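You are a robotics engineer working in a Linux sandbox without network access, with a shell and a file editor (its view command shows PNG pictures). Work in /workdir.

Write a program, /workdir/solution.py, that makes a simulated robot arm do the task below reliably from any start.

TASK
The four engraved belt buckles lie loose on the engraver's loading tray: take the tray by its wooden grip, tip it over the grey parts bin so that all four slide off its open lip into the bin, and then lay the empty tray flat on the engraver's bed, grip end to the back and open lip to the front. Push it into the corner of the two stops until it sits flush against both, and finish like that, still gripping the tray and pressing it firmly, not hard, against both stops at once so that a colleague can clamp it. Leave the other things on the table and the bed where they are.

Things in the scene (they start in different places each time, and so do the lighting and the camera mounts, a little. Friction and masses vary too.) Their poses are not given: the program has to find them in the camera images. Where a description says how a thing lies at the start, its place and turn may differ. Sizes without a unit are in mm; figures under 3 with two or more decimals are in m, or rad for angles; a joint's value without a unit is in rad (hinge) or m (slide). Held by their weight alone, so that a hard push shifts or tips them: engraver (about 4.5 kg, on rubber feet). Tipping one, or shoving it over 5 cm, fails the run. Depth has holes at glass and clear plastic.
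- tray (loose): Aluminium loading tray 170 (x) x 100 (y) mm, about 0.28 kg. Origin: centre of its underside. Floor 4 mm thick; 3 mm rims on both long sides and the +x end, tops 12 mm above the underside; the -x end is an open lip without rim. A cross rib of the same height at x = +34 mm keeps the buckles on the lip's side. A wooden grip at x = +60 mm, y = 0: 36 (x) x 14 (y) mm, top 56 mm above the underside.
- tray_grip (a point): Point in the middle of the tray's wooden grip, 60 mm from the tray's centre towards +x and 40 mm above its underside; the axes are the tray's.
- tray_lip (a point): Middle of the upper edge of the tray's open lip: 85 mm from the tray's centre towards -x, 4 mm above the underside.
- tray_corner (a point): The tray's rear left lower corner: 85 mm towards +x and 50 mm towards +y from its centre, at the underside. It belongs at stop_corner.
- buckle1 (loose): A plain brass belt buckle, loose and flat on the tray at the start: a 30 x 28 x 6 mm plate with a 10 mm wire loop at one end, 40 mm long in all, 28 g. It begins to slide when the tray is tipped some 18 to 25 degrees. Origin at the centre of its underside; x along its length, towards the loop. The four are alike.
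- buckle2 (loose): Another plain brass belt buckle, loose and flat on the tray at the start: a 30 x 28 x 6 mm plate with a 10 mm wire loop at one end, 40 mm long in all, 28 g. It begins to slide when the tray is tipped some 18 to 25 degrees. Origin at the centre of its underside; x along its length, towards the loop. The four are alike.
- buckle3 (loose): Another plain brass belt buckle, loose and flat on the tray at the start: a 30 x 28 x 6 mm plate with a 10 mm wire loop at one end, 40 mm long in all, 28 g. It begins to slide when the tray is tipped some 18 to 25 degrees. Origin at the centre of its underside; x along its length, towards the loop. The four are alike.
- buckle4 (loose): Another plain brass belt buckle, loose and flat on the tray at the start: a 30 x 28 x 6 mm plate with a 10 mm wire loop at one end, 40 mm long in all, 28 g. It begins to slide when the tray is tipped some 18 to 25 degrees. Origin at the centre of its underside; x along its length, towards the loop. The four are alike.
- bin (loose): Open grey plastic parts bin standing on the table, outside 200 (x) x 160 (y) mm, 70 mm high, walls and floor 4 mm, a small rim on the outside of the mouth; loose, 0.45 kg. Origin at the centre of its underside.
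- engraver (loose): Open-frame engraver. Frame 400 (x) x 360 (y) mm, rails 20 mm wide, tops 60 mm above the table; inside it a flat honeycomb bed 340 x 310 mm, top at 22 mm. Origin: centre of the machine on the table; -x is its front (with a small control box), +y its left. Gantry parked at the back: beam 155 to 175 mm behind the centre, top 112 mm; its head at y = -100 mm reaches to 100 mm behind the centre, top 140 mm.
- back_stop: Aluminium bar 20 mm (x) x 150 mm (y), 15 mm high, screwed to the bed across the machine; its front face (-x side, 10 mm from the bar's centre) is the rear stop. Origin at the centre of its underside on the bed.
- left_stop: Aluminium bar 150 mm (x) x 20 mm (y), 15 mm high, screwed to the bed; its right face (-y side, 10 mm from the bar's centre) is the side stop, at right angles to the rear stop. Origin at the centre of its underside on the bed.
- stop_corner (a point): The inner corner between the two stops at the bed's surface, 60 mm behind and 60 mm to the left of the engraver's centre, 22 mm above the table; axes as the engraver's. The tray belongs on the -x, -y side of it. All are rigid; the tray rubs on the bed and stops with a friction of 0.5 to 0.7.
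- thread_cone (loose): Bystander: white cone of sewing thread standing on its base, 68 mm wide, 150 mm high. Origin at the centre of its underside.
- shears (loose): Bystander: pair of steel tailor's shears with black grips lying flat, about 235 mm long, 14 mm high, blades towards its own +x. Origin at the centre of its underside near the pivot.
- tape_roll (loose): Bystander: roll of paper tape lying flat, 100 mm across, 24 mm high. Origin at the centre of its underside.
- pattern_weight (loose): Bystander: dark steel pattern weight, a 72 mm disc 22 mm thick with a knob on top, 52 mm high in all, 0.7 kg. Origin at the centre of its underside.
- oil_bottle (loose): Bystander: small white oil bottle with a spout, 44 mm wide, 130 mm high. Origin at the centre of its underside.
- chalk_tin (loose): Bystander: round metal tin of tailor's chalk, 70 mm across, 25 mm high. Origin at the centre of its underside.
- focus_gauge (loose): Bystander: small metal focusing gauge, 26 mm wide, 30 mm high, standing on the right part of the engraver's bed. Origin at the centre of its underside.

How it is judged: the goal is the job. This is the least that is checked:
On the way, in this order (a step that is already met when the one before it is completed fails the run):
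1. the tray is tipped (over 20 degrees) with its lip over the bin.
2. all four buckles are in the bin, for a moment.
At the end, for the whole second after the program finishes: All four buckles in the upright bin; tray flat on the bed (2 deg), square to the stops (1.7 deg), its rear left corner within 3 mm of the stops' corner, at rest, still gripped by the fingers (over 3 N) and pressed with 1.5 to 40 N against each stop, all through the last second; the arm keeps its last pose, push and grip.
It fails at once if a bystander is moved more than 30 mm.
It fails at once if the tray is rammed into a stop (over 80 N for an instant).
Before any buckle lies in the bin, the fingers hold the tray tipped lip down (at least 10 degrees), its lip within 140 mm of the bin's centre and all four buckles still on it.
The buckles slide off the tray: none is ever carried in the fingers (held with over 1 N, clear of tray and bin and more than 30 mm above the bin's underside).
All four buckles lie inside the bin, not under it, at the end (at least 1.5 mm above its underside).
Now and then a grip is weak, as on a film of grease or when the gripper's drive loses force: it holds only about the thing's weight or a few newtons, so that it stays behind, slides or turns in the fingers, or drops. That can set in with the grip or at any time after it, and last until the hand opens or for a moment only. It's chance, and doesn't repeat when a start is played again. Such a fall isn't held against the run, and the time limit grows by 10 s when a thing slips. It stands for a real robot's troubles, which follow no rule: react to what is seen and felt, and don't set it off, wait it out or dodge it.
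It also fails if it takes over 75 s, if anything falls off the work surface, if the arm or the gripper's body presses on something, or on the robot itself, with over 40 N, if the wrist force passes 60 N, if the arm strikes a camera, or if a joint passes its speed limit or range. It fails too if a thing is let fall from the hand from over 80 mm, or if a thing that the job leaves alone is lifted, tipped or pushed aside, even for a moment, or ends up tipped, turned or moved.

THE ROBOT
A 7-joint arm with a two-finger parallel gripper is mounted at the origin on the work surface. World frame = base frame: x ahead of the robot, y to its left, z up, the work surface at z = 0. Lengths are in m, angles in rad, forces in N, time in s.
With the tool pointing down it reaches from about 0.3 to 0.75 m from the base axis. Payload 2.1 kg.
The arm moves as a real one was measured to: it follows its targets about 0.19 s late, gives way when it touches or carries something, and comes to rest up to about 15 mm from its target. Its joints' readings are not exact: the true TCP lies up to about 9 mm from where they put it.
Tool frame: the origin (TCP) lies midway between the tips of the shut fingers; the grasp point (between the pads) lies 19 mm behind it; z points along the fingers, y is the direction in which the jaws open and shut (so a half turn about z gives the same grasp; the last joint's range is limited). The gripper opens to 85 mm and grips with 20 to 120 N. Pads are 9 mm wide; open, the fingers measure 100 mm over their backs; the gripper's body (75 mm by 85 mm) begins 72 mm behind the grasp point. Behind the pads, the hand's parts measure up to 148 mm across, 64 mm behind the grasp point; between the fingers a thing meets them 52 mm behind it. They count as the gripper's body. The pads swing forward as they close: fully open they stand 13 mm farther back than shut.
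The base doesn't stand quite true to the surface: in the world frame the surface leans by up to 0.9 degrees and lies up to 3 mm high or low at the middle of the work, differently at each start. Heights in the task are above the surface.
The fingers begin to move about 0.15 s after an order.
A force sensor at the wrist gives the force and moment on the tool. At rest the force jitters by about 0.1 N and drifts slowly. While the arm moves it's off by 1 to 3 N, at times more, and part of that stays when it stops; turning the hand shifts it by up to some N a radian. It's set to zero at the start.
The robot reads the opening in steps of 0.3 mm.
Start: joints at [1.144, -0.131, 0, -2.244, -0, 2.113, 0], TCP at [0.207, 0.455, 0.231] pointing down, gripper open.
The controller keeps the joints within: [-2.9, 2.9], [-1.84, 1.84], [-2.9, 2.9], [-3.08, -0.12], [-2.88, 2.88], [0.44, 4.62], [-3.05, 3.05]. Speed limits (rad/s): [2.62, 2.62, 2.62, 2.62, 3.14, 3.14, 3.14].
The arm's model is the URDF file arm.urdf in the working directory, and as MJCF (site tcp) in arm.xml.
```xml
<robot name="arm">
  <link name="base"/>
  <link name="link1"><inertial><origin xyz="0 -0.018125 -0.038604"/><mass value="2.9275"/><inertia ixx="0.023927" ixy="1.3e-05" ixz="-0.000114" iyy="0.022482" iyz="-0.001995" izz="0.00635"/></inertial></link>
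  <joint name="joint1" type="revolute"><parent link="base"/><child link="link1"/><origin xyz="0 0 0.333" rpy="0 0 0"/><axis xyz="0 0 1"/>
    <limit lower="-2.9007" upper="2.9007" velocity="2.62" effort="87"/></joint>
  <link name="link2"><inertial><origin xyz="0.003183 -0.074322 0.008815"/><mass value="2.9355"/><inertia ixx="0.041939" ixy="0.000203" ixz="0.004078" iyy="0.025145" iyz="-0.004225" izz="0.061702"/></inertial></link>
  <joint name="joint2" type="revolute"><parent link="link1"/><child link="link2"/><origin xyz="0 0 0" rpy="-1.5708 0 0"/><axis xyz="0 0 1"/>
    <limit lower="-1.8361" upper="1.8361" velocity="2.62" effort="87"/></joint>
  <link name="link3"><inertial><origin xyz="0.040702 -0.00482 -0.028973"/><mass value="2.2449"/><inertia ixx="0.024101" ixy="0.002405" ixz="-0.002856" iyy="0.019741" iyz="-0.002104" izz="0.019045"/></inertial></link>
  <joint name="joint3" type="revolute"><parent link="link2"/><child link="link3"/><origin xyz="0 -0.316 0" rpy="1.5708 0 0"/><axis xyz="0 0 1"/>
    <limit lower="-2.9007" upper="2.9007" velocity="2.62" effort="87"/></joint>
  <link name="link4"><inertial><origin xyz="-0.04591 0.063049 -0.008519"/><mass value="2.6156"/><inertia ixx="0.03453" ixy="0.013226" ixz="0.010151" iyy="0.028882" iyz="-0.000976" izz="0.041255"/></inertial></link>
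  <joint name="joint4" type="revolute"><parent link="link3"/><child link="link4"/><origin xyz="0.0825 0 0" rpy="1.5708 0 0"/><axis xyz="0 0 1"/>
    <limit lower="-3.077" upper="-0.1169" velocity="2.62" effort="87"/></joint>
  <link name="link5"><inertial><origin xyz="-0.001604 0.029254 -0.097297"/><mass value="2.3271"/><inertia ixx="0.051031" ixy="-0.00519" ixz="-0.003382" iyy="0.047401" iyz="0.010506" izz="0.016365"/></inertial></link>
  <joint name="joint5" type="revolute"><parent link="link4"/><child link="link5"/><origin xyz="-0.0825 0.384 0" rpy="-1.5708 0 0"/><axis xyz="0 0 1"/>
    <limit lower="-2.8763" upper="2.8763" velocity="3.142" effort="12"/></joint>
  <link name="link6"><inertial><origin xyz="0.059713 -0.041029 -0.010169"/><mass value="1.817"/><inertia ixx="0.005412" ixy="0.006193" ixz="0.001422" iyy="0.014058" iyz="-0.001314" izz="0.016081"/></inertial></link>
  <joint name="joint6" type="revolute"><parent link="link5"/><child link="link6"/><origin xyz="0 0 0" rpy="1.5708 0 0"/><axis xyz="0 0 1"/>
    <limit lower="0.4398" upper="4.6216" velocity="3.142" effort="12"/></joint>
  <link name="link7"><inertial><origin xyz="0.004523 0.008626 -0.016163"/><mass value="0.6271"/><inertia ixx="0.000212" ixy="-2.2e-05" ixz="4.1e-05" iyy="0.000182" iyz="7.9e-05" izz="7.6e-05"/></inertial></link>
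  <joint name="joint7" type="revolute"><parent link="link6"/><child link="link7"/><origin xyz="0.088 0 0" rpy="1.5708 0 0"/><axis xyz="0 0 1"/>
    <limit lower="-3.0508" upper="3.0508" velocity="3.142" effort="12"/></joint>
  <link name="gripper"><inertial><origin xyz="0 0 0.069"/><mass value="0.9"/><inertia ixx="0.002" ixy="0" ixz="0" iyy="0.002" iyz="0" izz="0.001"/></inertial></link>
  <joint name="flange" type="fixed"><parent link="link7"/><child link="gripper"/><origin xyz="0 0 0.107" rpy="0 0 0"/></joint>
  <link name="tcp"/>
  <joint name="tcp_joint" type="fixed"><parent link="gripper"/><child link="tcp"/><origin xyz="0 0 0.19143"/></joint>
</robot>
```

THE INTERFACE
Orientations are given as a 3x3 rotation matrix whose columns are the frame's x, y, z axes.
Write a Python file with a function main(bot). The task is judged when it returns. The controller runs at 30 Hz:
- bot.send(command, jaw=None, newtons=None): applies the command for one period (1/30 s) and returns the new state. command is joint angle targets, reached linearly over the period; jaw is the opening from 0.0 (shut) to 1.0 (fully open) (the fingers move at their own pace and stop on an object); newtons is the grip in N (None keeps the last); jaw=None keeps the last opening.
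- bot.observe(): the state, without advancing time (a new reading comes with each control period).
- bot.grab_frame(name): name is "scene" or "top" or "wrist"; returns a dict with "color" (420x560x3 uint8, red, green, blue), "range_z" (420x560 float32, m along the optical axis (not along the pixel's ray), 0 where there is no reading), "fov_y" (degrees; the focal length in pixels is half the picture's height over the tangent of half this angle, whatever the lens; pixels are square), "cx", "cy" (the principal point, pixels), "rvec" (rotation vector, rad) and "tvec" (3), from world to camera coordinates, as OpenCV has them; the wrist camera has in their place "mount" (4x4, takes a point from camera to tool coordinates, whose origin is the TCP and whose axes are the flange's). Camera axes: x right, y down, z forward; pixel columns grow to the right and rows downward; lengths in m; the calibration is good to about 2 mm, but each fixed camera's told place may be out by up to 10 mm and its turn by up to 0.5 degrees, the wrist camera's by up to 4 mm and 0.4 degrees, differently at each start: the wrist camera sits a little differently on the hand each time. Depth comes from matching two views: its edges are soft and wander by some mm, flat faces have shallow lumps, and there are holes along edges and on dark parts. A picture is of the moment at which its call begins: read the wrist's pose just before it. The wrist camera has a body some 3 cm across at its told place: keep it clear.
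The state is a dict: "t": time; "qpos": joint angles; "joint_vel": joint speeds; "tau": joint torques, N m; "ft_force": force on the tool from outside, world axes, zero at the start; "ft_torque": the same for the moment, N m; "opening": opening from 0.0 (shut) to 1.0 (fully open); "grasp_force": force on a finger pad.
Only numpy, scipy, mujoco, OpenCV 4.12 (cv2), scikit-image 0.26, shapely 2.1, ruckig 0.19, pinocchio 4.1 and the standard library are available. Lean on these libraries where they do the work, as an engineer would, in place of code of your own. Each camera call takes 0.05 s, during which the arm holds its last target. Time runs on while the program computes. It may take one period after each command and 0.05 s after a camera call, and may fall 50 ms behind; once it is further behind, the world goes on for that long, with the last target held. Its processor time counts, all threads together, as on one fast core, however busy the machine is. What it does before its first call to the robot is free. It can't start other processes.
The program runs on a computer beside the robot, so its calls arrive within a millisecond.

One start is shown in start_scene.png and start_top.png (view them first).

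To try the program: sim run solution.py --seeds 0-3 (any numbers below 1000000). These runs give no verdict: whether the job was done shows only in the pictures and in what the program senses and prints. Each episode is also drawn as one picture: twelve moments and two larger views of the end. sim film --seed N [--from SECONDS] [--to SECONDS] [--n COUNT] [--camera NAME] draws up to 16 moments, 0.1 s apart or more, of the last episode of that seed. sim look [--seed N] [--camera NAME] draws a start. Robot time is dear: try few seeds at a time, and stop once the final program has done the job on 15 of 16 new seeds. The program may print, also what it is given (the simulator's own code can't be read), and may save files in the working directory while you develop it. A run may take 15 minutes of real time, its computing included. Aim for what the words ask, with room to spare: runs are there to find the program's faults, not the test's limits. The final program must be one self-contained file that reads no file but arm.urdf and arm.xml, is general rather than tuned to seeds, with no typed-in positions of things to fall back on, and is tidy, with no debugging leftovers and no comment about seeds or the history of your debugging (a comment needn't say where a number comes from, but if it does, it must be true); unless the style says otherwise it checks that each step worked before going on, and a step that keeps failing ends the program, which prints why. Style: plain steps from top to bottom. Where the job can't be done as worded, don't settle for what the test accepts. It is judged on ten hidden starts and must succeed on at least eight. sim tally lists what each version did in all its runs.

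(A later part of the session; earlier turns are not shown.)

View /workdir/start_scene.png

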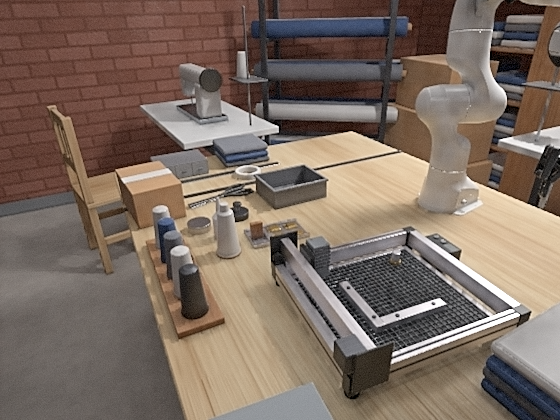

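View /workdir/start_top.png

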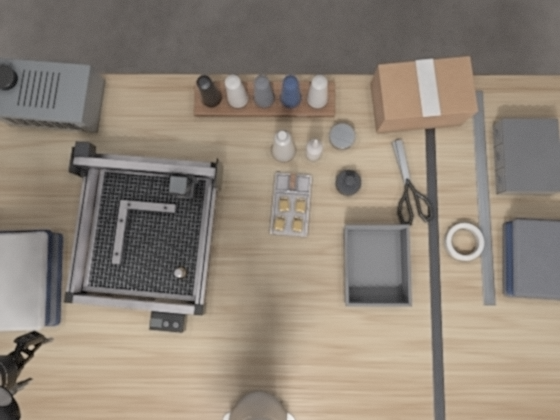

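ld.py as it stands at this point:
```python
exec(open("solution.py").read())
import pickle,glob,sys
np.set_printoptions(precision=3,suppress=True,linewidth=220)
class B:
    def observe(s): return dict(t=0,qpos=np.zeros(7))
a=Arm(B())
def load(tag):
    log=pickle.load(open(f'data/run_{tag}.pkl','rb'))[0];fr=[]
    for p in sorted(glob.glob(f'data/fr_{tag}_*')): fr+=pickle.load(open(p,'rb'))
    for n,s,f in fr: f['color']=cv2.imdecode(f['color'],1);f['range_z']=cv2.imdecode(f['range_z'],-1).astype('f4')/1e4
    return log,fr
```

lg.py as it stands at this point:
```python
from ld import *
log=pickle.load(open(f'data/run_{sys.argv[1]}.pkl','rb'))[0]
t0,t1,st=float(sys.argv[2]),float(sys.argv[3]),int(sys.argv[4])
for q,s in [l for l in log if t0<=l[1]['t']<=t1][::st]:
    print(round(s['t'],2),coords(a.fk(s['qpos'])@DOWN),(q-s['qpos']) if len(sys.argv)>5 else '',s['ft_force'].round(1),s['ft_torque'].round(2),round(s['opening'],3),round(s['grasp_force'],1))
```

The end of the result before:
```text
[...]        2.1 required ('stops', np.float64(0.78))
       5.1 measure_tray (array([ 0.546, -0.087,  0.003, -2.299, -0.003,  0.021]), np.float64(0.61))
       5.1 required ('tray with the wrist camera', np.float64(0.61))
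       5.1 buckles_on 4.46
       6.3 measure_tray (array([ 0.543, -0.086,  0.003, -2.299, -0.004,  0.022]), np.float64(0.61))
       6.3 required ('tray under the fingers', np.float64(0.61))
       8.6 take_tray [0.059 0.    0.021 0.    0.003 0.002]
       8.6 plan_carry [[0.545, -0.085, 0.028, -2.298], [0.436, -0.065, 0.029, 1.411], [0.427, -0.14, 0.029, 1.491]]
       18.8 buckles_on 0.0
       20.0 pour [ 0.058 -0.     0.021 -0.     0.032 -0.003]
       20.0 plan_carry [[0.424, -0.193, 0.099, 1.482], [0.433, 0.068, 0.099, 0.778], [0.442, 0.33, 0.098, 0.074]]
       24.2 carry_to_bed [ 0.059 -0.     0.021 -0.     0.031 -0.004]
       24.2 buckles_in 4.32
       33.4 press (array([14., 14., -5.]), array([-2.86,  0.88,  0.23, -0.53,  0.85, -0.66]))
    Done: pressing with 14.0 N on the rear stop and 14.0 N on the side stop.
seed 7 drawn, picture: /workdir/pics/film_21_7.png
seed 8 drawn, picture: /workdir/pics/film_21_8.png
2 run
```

View /workdir/pics/film_21_7.png

```bash
cd /workdir; cat > t8.py <<'E'
from ld import *
log,fr=load(sys.argv[1]);tb=map_table(View(fr[0][2]));b=find_bin(tb);t0=find_tray(tb)
n,s,f=fr[2];v=View(f,a.fk(s['qpos']));tr,_=search_tray(v,tb,a.fk(s['qpos'])[:3,3]);b=pose(*(tr-t0)[:3,3])@b
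for q,s in [l for l in log if float(sys.argv[2])<l[1]['t']<float(sys.argv[3])][::4]:
    T=inv(b)@a.fk(s['qpos'])@inv(pose(0,0,.003)@GRASP@DOWN);P=apply(T,grid(np.linspace(-.085,.085,86),np.linspace(-.05,.05,11),(0,)))
    d=np.sqrt(np.clip(abs(abs(P[:,1])-.081)-.005,0,9)**2+np.clip(P[:,2]-.07,0,9)**2)
    print(round(s['t'],2),coords(T@LIP),'rim',round(d.min()*1e3),'low',round(P[:,2].min()*1e3),s['qpos'].round(2),s['ft_force'].round(1))
E
python t8.py 95431 13 21;  python lg.py 95431 24 33.5 8
```

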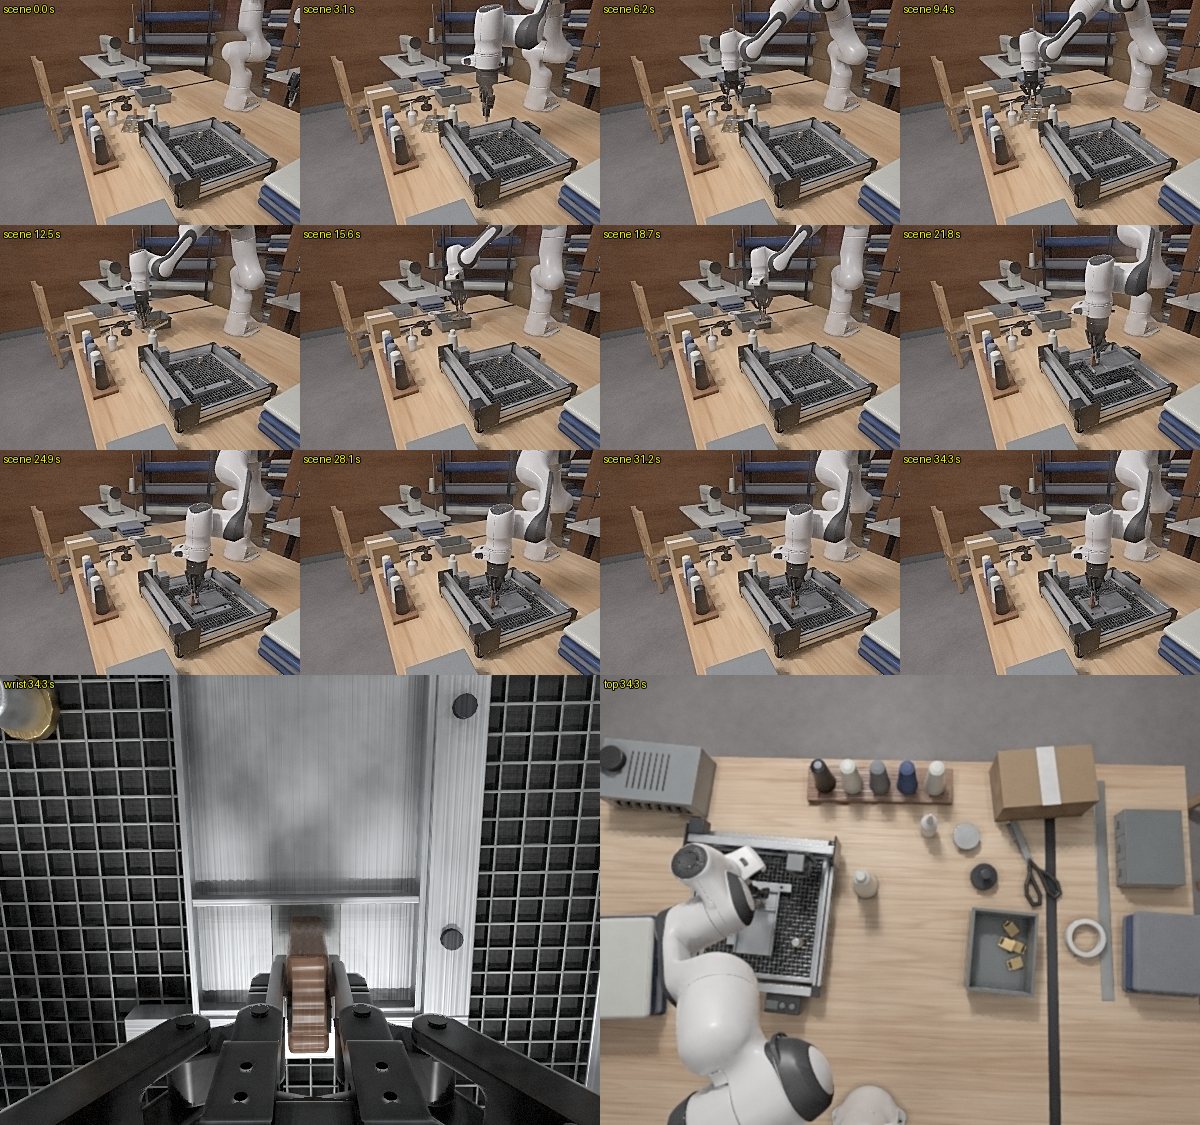

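```text
13.03 [-0.012  0.183  0.024  1.339  0.007  0.002] rim 85 low 22 [-0.19  0.1   0.16 -2.53 -0.05  2.61 -1.24] [ 0.5 -0.3 -4.5]
13.22 [-0.008  0.182  0.024  1.423  0.007  0.001] rim 89 low 23 [-0.15  0.08  0.13 -2.55 -0.04  2.62 -1.33] [-0.3  0.  -4.1]
13.35 [-0.006  0.182  0.025  1.463  0.008  0.   ] rim 91 low 23 [-0.14  0.07  0.12 -2.57 -0.04  2.63 -1.37] [ 0.3  0.1 -3.7]
13.53 [-0.004  0.182  0.025  1.493  0.01   0.001] rim 92 low 23 [-0.12  0.06  0.1  -2.57 -0.04  2.63 -1.4 ] [ 0.7 -0.4 -3.4]
13.72 [-0.004  0.176  0.025  1.502  0.008 -0.001] rim 87 low 24 [-0.1   0.06  0.07 -2.58 -0.03  2.63 -1.42] [-0.   1.  -3.9]
13.85 [-0.003  0.158  0.025  1.521  0.007 -0.002] rim 69 low 24 [-0.11  0.05  0.04 -2.59 -0.03  2.63 -1.49] [ 0.7  1.  -1.9]
14.03 [-0.001  0.118  0.025  1.562  0.007 -0.002] rim 32 low 24 [-0.15  0.04 -0.01 -2.6  -0.02  2.64 -1.62] [-1.4 -1.3 -3.3]
14.22 [ 0.001  0.103  0.025  1.582  0.008 -0.002] rim 17 low 24 [-0.17  0.04 -0.02 -2.6  -0.02  2.64 -1.67] [ 0.7 -0.7 -3.1]
14.35 [ 0.002  0.106  0.026  1.588  0.008 -0.002] rim 19 low 24 [-0.17  0.04 -0.01 -2.6  -0.02  2.64 -1.67] [ 0.3  0.  -3.4]
14.53 [ 0.004  0.112  0.031  1.583  0.023 -0.008] rim 25 low 27 [-0.16  0.03 -0.01 -2.6  -0.06  2.64 -1.62] [ 0.2 -0.4 -3.6]
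14.72 [ 0.006  0.112  0.053  1.573  0.114 -0.023] rim 26 low 33 [-0.14  0.01  0.01 -2.6  -0.24  2.62 -1.42] [ 0.9  0.6 -3.6]
14.85 [ 0.003  0.113  0.071  1.572  0.187 -0.02 ] rim 27 low 38 [-0.12 -0.01  0.02 -2.6  -0.36  2.58 -1.29] [-0.1  0.5 -4.1]
15.03 [-0.002  0.113  0.09   1.573  0.268 -0.014] rim 32 low 44 [-0.1  -0.02  0.03 -2.6  -0.48  2.52 -1.16] [ 0.4  1.  -2.1]
15.22 [-0.004  0.11   0.093  1.572  0.287 -0.012] rim 33 low 45 [-0.09 -0.02  0.03 -2.59 -0.51  2.51 -1.14] [ 0.5  0.5 -3.1]
15.35 [-0.004  0.108  0.093  1.568  0.287 -0.012] rim 32 low 45 [-0.09 -0.02  0.03 -2.59 -0.51  2.51 -1.14] [ 0.4  1.9 -3.3]
15.53 [-0.005  0.095  0.096  1.557  0.285 -0.012] rim 27 low 47 [-0.1  -0.03 -0.   -2.59 -0.5   2.51 -1.16] [ 0.4  3.7 -2.9]
15.72 [-0.001  0.063  0.102  1.569  0.258 -0.007] rim 25 low 58 [-0.14 -0.05 -0.04 -2.58 -0.46  2.51 -1.3 ] [ 1.6 -0.9 -2.6]
15.85 [ 0.001  0.043  0.107  1.568  0.235 -0.011] rim 25 low 67 [-0.17 -0.06 -0.06 -2.57 -0.41  2.51 -1.39] [ 1.4 -2.2 -2.9]
16.03 [ 0.001  0.03   0.104  1.57   0.169 -0.014] rim 24 low 75 [-0.2  -0.08 -0.09 -2.57 -0.3   2.51 -1.54] [ 0.2  1.3 -3.5]
16.22 [ 0.001  0.016  0.095  1.581  0.043 -0.011] rim 22 low 87 [-0.24 -0.08 -0.12 -2.53 -0.09  2.47 -1.8 ] [ 0.8 -0.9 -3.6]
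16.35 [-0.003  0.006  0.092  1.58  -0.025 -0.01 ] rim 23 low 92 [-0.28 -0.08 -0.14 -2.5   0.01  2.42 -1.93] [ 0.6 -1.3 -3.1]
16.53 [-0.003  0.007  0.088  1.58  -0.101 -0.013] rim 25 low 88 [-0.32 -0.08 -0.14 -2.47  0.12  2.36 -2.04] [-0.1  1.  -3.9]
16.72 [-0.002  0.01   0.081  1.585 -0.206 -0.012] rim 23 low 80 [-0.37 -0.05 -0.14 -2.41  0.23  2.27 -2.17] [ 0.4  0.1 -3.3]
16.85 [-0.001  0.006  0.076  1.582 -0.249 -0.015] rim 23 low 76 [-0.4  -0.03 -0.13 -2.38  0.28  2.23 -2.22] [ 0.3 -1.1 -3.9]
17.03 [-0.003  0.004  0.073  1.577 -0.256 -0.011] rim 21 low 73 [-0.43 -0.02 -0.12 -2.38  0.28  2.23 -2.23] [ 0.1 -0.3 -4. ]
17.22 [-0.     0.008  0.073  1.577 -0.277 -0.011] rim 21 low 73 [-0.45 -0.01 -0.09 -2.36  0.3   2.2  -2.24] [ 0.6  0.7 -3. ]
17.35 [ 0.     0.009  0.074  1.579 -0.314 -0.011] rim 24 low 73 [-0.48  0.   -0.09 -2.33  0.33  2.16 -2.27] [ 1.2  1.7 -3.8]
17.53 [-0.001  0.005  0.072  1.58  -0.393 -0.013] rim 28 low 71 [-0.53  0.04 -0.09 -2.27  0.38  2.07 -2.35] [ 0.  -0.6 -4.1]
17.72 [-0.001  0.006  0.068  1.585 -0.5   -0.015] rim 31 low 67 [-0.6   0.09 -0.09 -2.19  0.44  1.95 -2.42] [ 0.2  0.2 -3.3]
17.85 [ 0.001  0.007  0.065  1.588 -0.565 -0.018] rim 32 low 64 [-0.63  0.14 -0.09 -2.13  0.48  1.87 -2.46] [ 0.3  0.7 -3.6]
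18.03 [ 0.002  0.006  0.063  1.59  -0.632 -0.02 ] rim 35 low 62 [-0.67  0.19 -0.09 -2.06  0.51  1.79 -2.49] [ 0.5 -0.5 -2.9]
18.22 [ 0.001  0.004  0.061  1.585 -0.659 -0.016] rim 37 low 60 [-0.71  0.21 -0.07 -2.03  0.51  1.76 -2.5 ] [ 0.5 -0.8 -3.3]
18.35 [ 0.001  0.003  0.059  1.582 -0.663 -0.014] rim 36 low 59 [-0.72  0.22 -0.06 -2.03  0.51  1.76 -2.5 ] [ 0.6  0.  -3. ]
18.53 [ 0.001  0.004  0.059  1.583 -0.663 -0.014] rim 36 low 58 [-0.72  0.22 -0.06 -2.03  0.51  1.76 -2.5 ] [ 0.5 -0.  -3.3]
18.72 [ 0.001  0.004  0.059  1.583 -0.663 -0.014] rim 35 low 58 [-0.72  0.22 -0.06 -2.03  0.51  1.76 -2.5 ] [ 0.7 -0.1 -3.2]
18.95 [ 0.001  0.004  0.059  1.585 -0.664 -0.015] rim 35 low 58 [-0.72  0.22 -0.06 -2.03  0.51  1.76 -2.5 ] [ 0.1 -0.1 -3.3]
19.08 [ 0.004  0.006  0.061  1.589 -0.649 -0.015] rim 35 low 60 [-0.72  0.21 -0.04 -2.04  0.5   1.77 -2.49] [-0.4 -2.3 -3.6]
19.27 [ 0.011  0.01   0.076  1.581 -0.517 -0.008] rim 37 low 75 [-0.68  0.11  0.   -2.13  0.44  1.91 -2.39] [ 1.   0.2 -3. ]
19.45 [ 0.009  0.02   0.093  1.573 -0.363  0.002] rim 41 low 93 [-0.61  0.01  0.04 -2.26  0.35  2.05 -2.26] [ 1.1  0.8 -0.6]
19.58 [ 0.004  0.029  0.096  1.575 -0.282  0.003] rim 38 low 96 [-0.58 -0.05  0.07 -2.34  0.3   2.14 -2.18] [-0.2 -0.5 -1.8]
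19.77 [-0.002  0.04   0.09   1.564 -0.133  0.006] rim 25 low 90 [-0.52 -0.09  0.12 -2.46  0.18  2.31 -2.01] [-0.6  0.  -2.3]
19.95 [-0.001  0.051  0.092  1.562 -0.003  0.006] rim 22 low 92 [-0.46 -0.09  0.15 -2.52  0.02  2.42 -1.8 ] [ 0.3  2.4 -2.9]
20.23 [ 0.002  0.047  0.1    1.558  0.023 -0.009] rim 29 low 96 [-0.42 -0.1   0.12 -2.53 -0.02  2.43 -1.77] [ 0.3 -0.8 -2.1]
20.37 [ 0.002  0.048  0.101  1.559  0.024 -0.009] rim 29 low 96 [-0.42 -0.11  0.12 -2.53 -0.02  2.43 -1.77] [ 1.  -0.6 -1.8]
20.55 [ 0.001  0.051  0.099  1.565  0.022 -0.006] rim 28 low 95 [-0.41 -0.11  0.11 -2.53 -0.02  2.43 -1.76] [-0.   0.1 -2.2]
20.73 [ 0.001  0.053  0.099  1.565  0.021 -0.006] rim 28 low 95 [-0.38 -0.11  0.08 -2.54 -0.02  2.43 -1.76] [ 0.4  0.1 -2.3]
20.87 [-0.001  0.056  0.098  1.549  0.02  -0.006] rim 28 low 95 [-0.37 -0.11  0.08 -2.54 -0.03  2.43 -1.74] [ 0.2 -0.9 -1.8]
24.02 [ 0.501  0.333  0.054  0.07   0.011 -0.01 ]  [-0.7  1.  -2.5] [ 0.04 -0.16 -0.  ] 0.127 98.5
24.38 [ 0.501  0.333  0.054  0.071  0.011 -0.01 ]  [-0.7  1.3 -2.2] [ 0.07 -0.18 -0.01] 0.127 98.5
24.7 [ 0.501  0.333  0.054  0.073  0.011 -0.01 ]  [-0.5  1.2 -2.4] [ 0.06 -0.18 -0.02] 0.127 98.5
25.07 [ 0.501  0.333  0.05   0.075  0.01  -0.004]  [ 0.   1.5 -2.4] [ 0.07 -0.17 -0.03] 0.127 98.5
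25.38 [ 0.501  0.333  0.046  0.076  0.012 -0.001]  [-0.9  0.7  0.3] [-0.02  0.08  0.01] 0.127 98.9
25.7 [0.501 0.333 0.046 0.076 0.012 0.001]  [-2.2  0.3  3.9] [-0.28  0.37  0.01] 0.127 99.3
26.07 [0.501 0.335 0.046 0.079 0.007 0.002]  [0.1 0.1 1.5] [-0.38 -0.05  0.05] 0.127 99.0
26.38 [0.498 0.339 0.046 0.088 0.006 0.002]  [0.4 0.4 1.5] [-0.2  -0.07  0.04] 0.127 99.0
26.7 [0.497 0.342 0.046 0.093 0.006 0.001]  [ 0.1 -0.   2.3] [-0.33 -0.01  0.07] 0.127 99.1
27.07 [0.497 0.346 0.046 0.095 0.004 0.002]  [-2.5 -2.6  4.3] [-0.91  0.81  0.08] 0.127 99.4
27.38 [ 0.497  0.346  0.046  0.09   0.003 -0.   ]  [-1.  -4.4  3.4] [-1.48  0.38  0.13] 0.127 99.4
27.7 [ 0.496  0.347  0.046  0.08   0.005 -0.003]  [-0.6 -5.4  2.5] [-1.82  0.14  0.05] 0.127 99.2
28.07 [ 0.496  0.347  0.047  0.074  0.007 -0.006]  [-1.2 -6.2  2.6] [-2.    0.26  0.13] 0.127 99.2
28.38 [ 0.496  0.347  0.047  0.073  0.01  -0.007]  [-3.6 -5.8  2.7] [-1.87  0.78  0.15] 0.127 99.2
28.7 [ 0.499  0.347  0.047  0.071  0.008 -0.007]  [-3.7 -5.6  2.2] [-1.8   0.86  0.18] 0.127 99.2
29.07 [ 0.505  0.347  0.047  0.067  0.006 -0.008]  [-3.5 -5.7  2.2] [-1.83  0.92  0.25] 0.127 99.3
29.38 [ 0.507  0.347  0.047  0.062  0.01  -0.009]  [-5.9 -6.2  2.9] [-1.92  1.39  0.34] 0.127 99.5
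29.7 [ 0.508  0.347  0.047  0.059  0.014 -0.009]  [-8.  -6.1  3. ] [-1.99  1.88  0.39] 0.127 99.6
30.07 [ 0.508  0.347  0.047  0.062  0.018 -0.008]  [-10.2  -5.9   3. ] [-2.02  2.51  0.29] 0.127 99.5
30.38 [ 0.508  0.347  0.047  0.063  0.02  -0.008]  [-11.9  -6.2   2.9] [-2.09  3.06  0.3 ] 0.127 99.4
30.7 [ 0.508  0.347  0.047  0.064  0.02  -0.008]  [-12.7  -6.    2.2] [-2.12  3.32  0.28] 0.127 99.3
31.07 [ 0.508  0.348  0.047  0.064  0.02  -0.007]  [-13.7  -7.9   2.5] [-2.56  3.62  0.28] 0.127 99.3
31.38 [ 0.508  0.348  0.047  0.064  0.02  -0.007]  [-13.3  -9.7   2.3] [-3.03  3.53  0.3 ] 0.127 99.3
31.7 [ 0.508  0.348  0.047  0.065  0.02  -0.007]  [-12.8 -11.5   2.1] [-3.55  3.38  0.32] 0.127 99.3
32.07 [ 0.508  0.348  0.047  0.065  0.02  -0.007]  [-12.5 -12.5   1.8] [-3.81  3.31  0.33] 0.127 99.3
32.38 [ 0.508  0.348  0.047  0.065  0.02  -0.007]  [-12.8 -13.    2. ] [-3.98  3.38  0.34] 0.127 99.3
32.7 [ 0.508  0.348  0.047  0.065  0.02  -0.007]  [-13.6 -13.8   2.2] [-4.19  3.63  0.34] 0.127 99.4
33.07 [ 0.508  0.348  0.047  0.065  0.02  -0.007]  [-13.7 -13.7   2.4] [-4.21  3.63  0.35] 0.127 99.4
```

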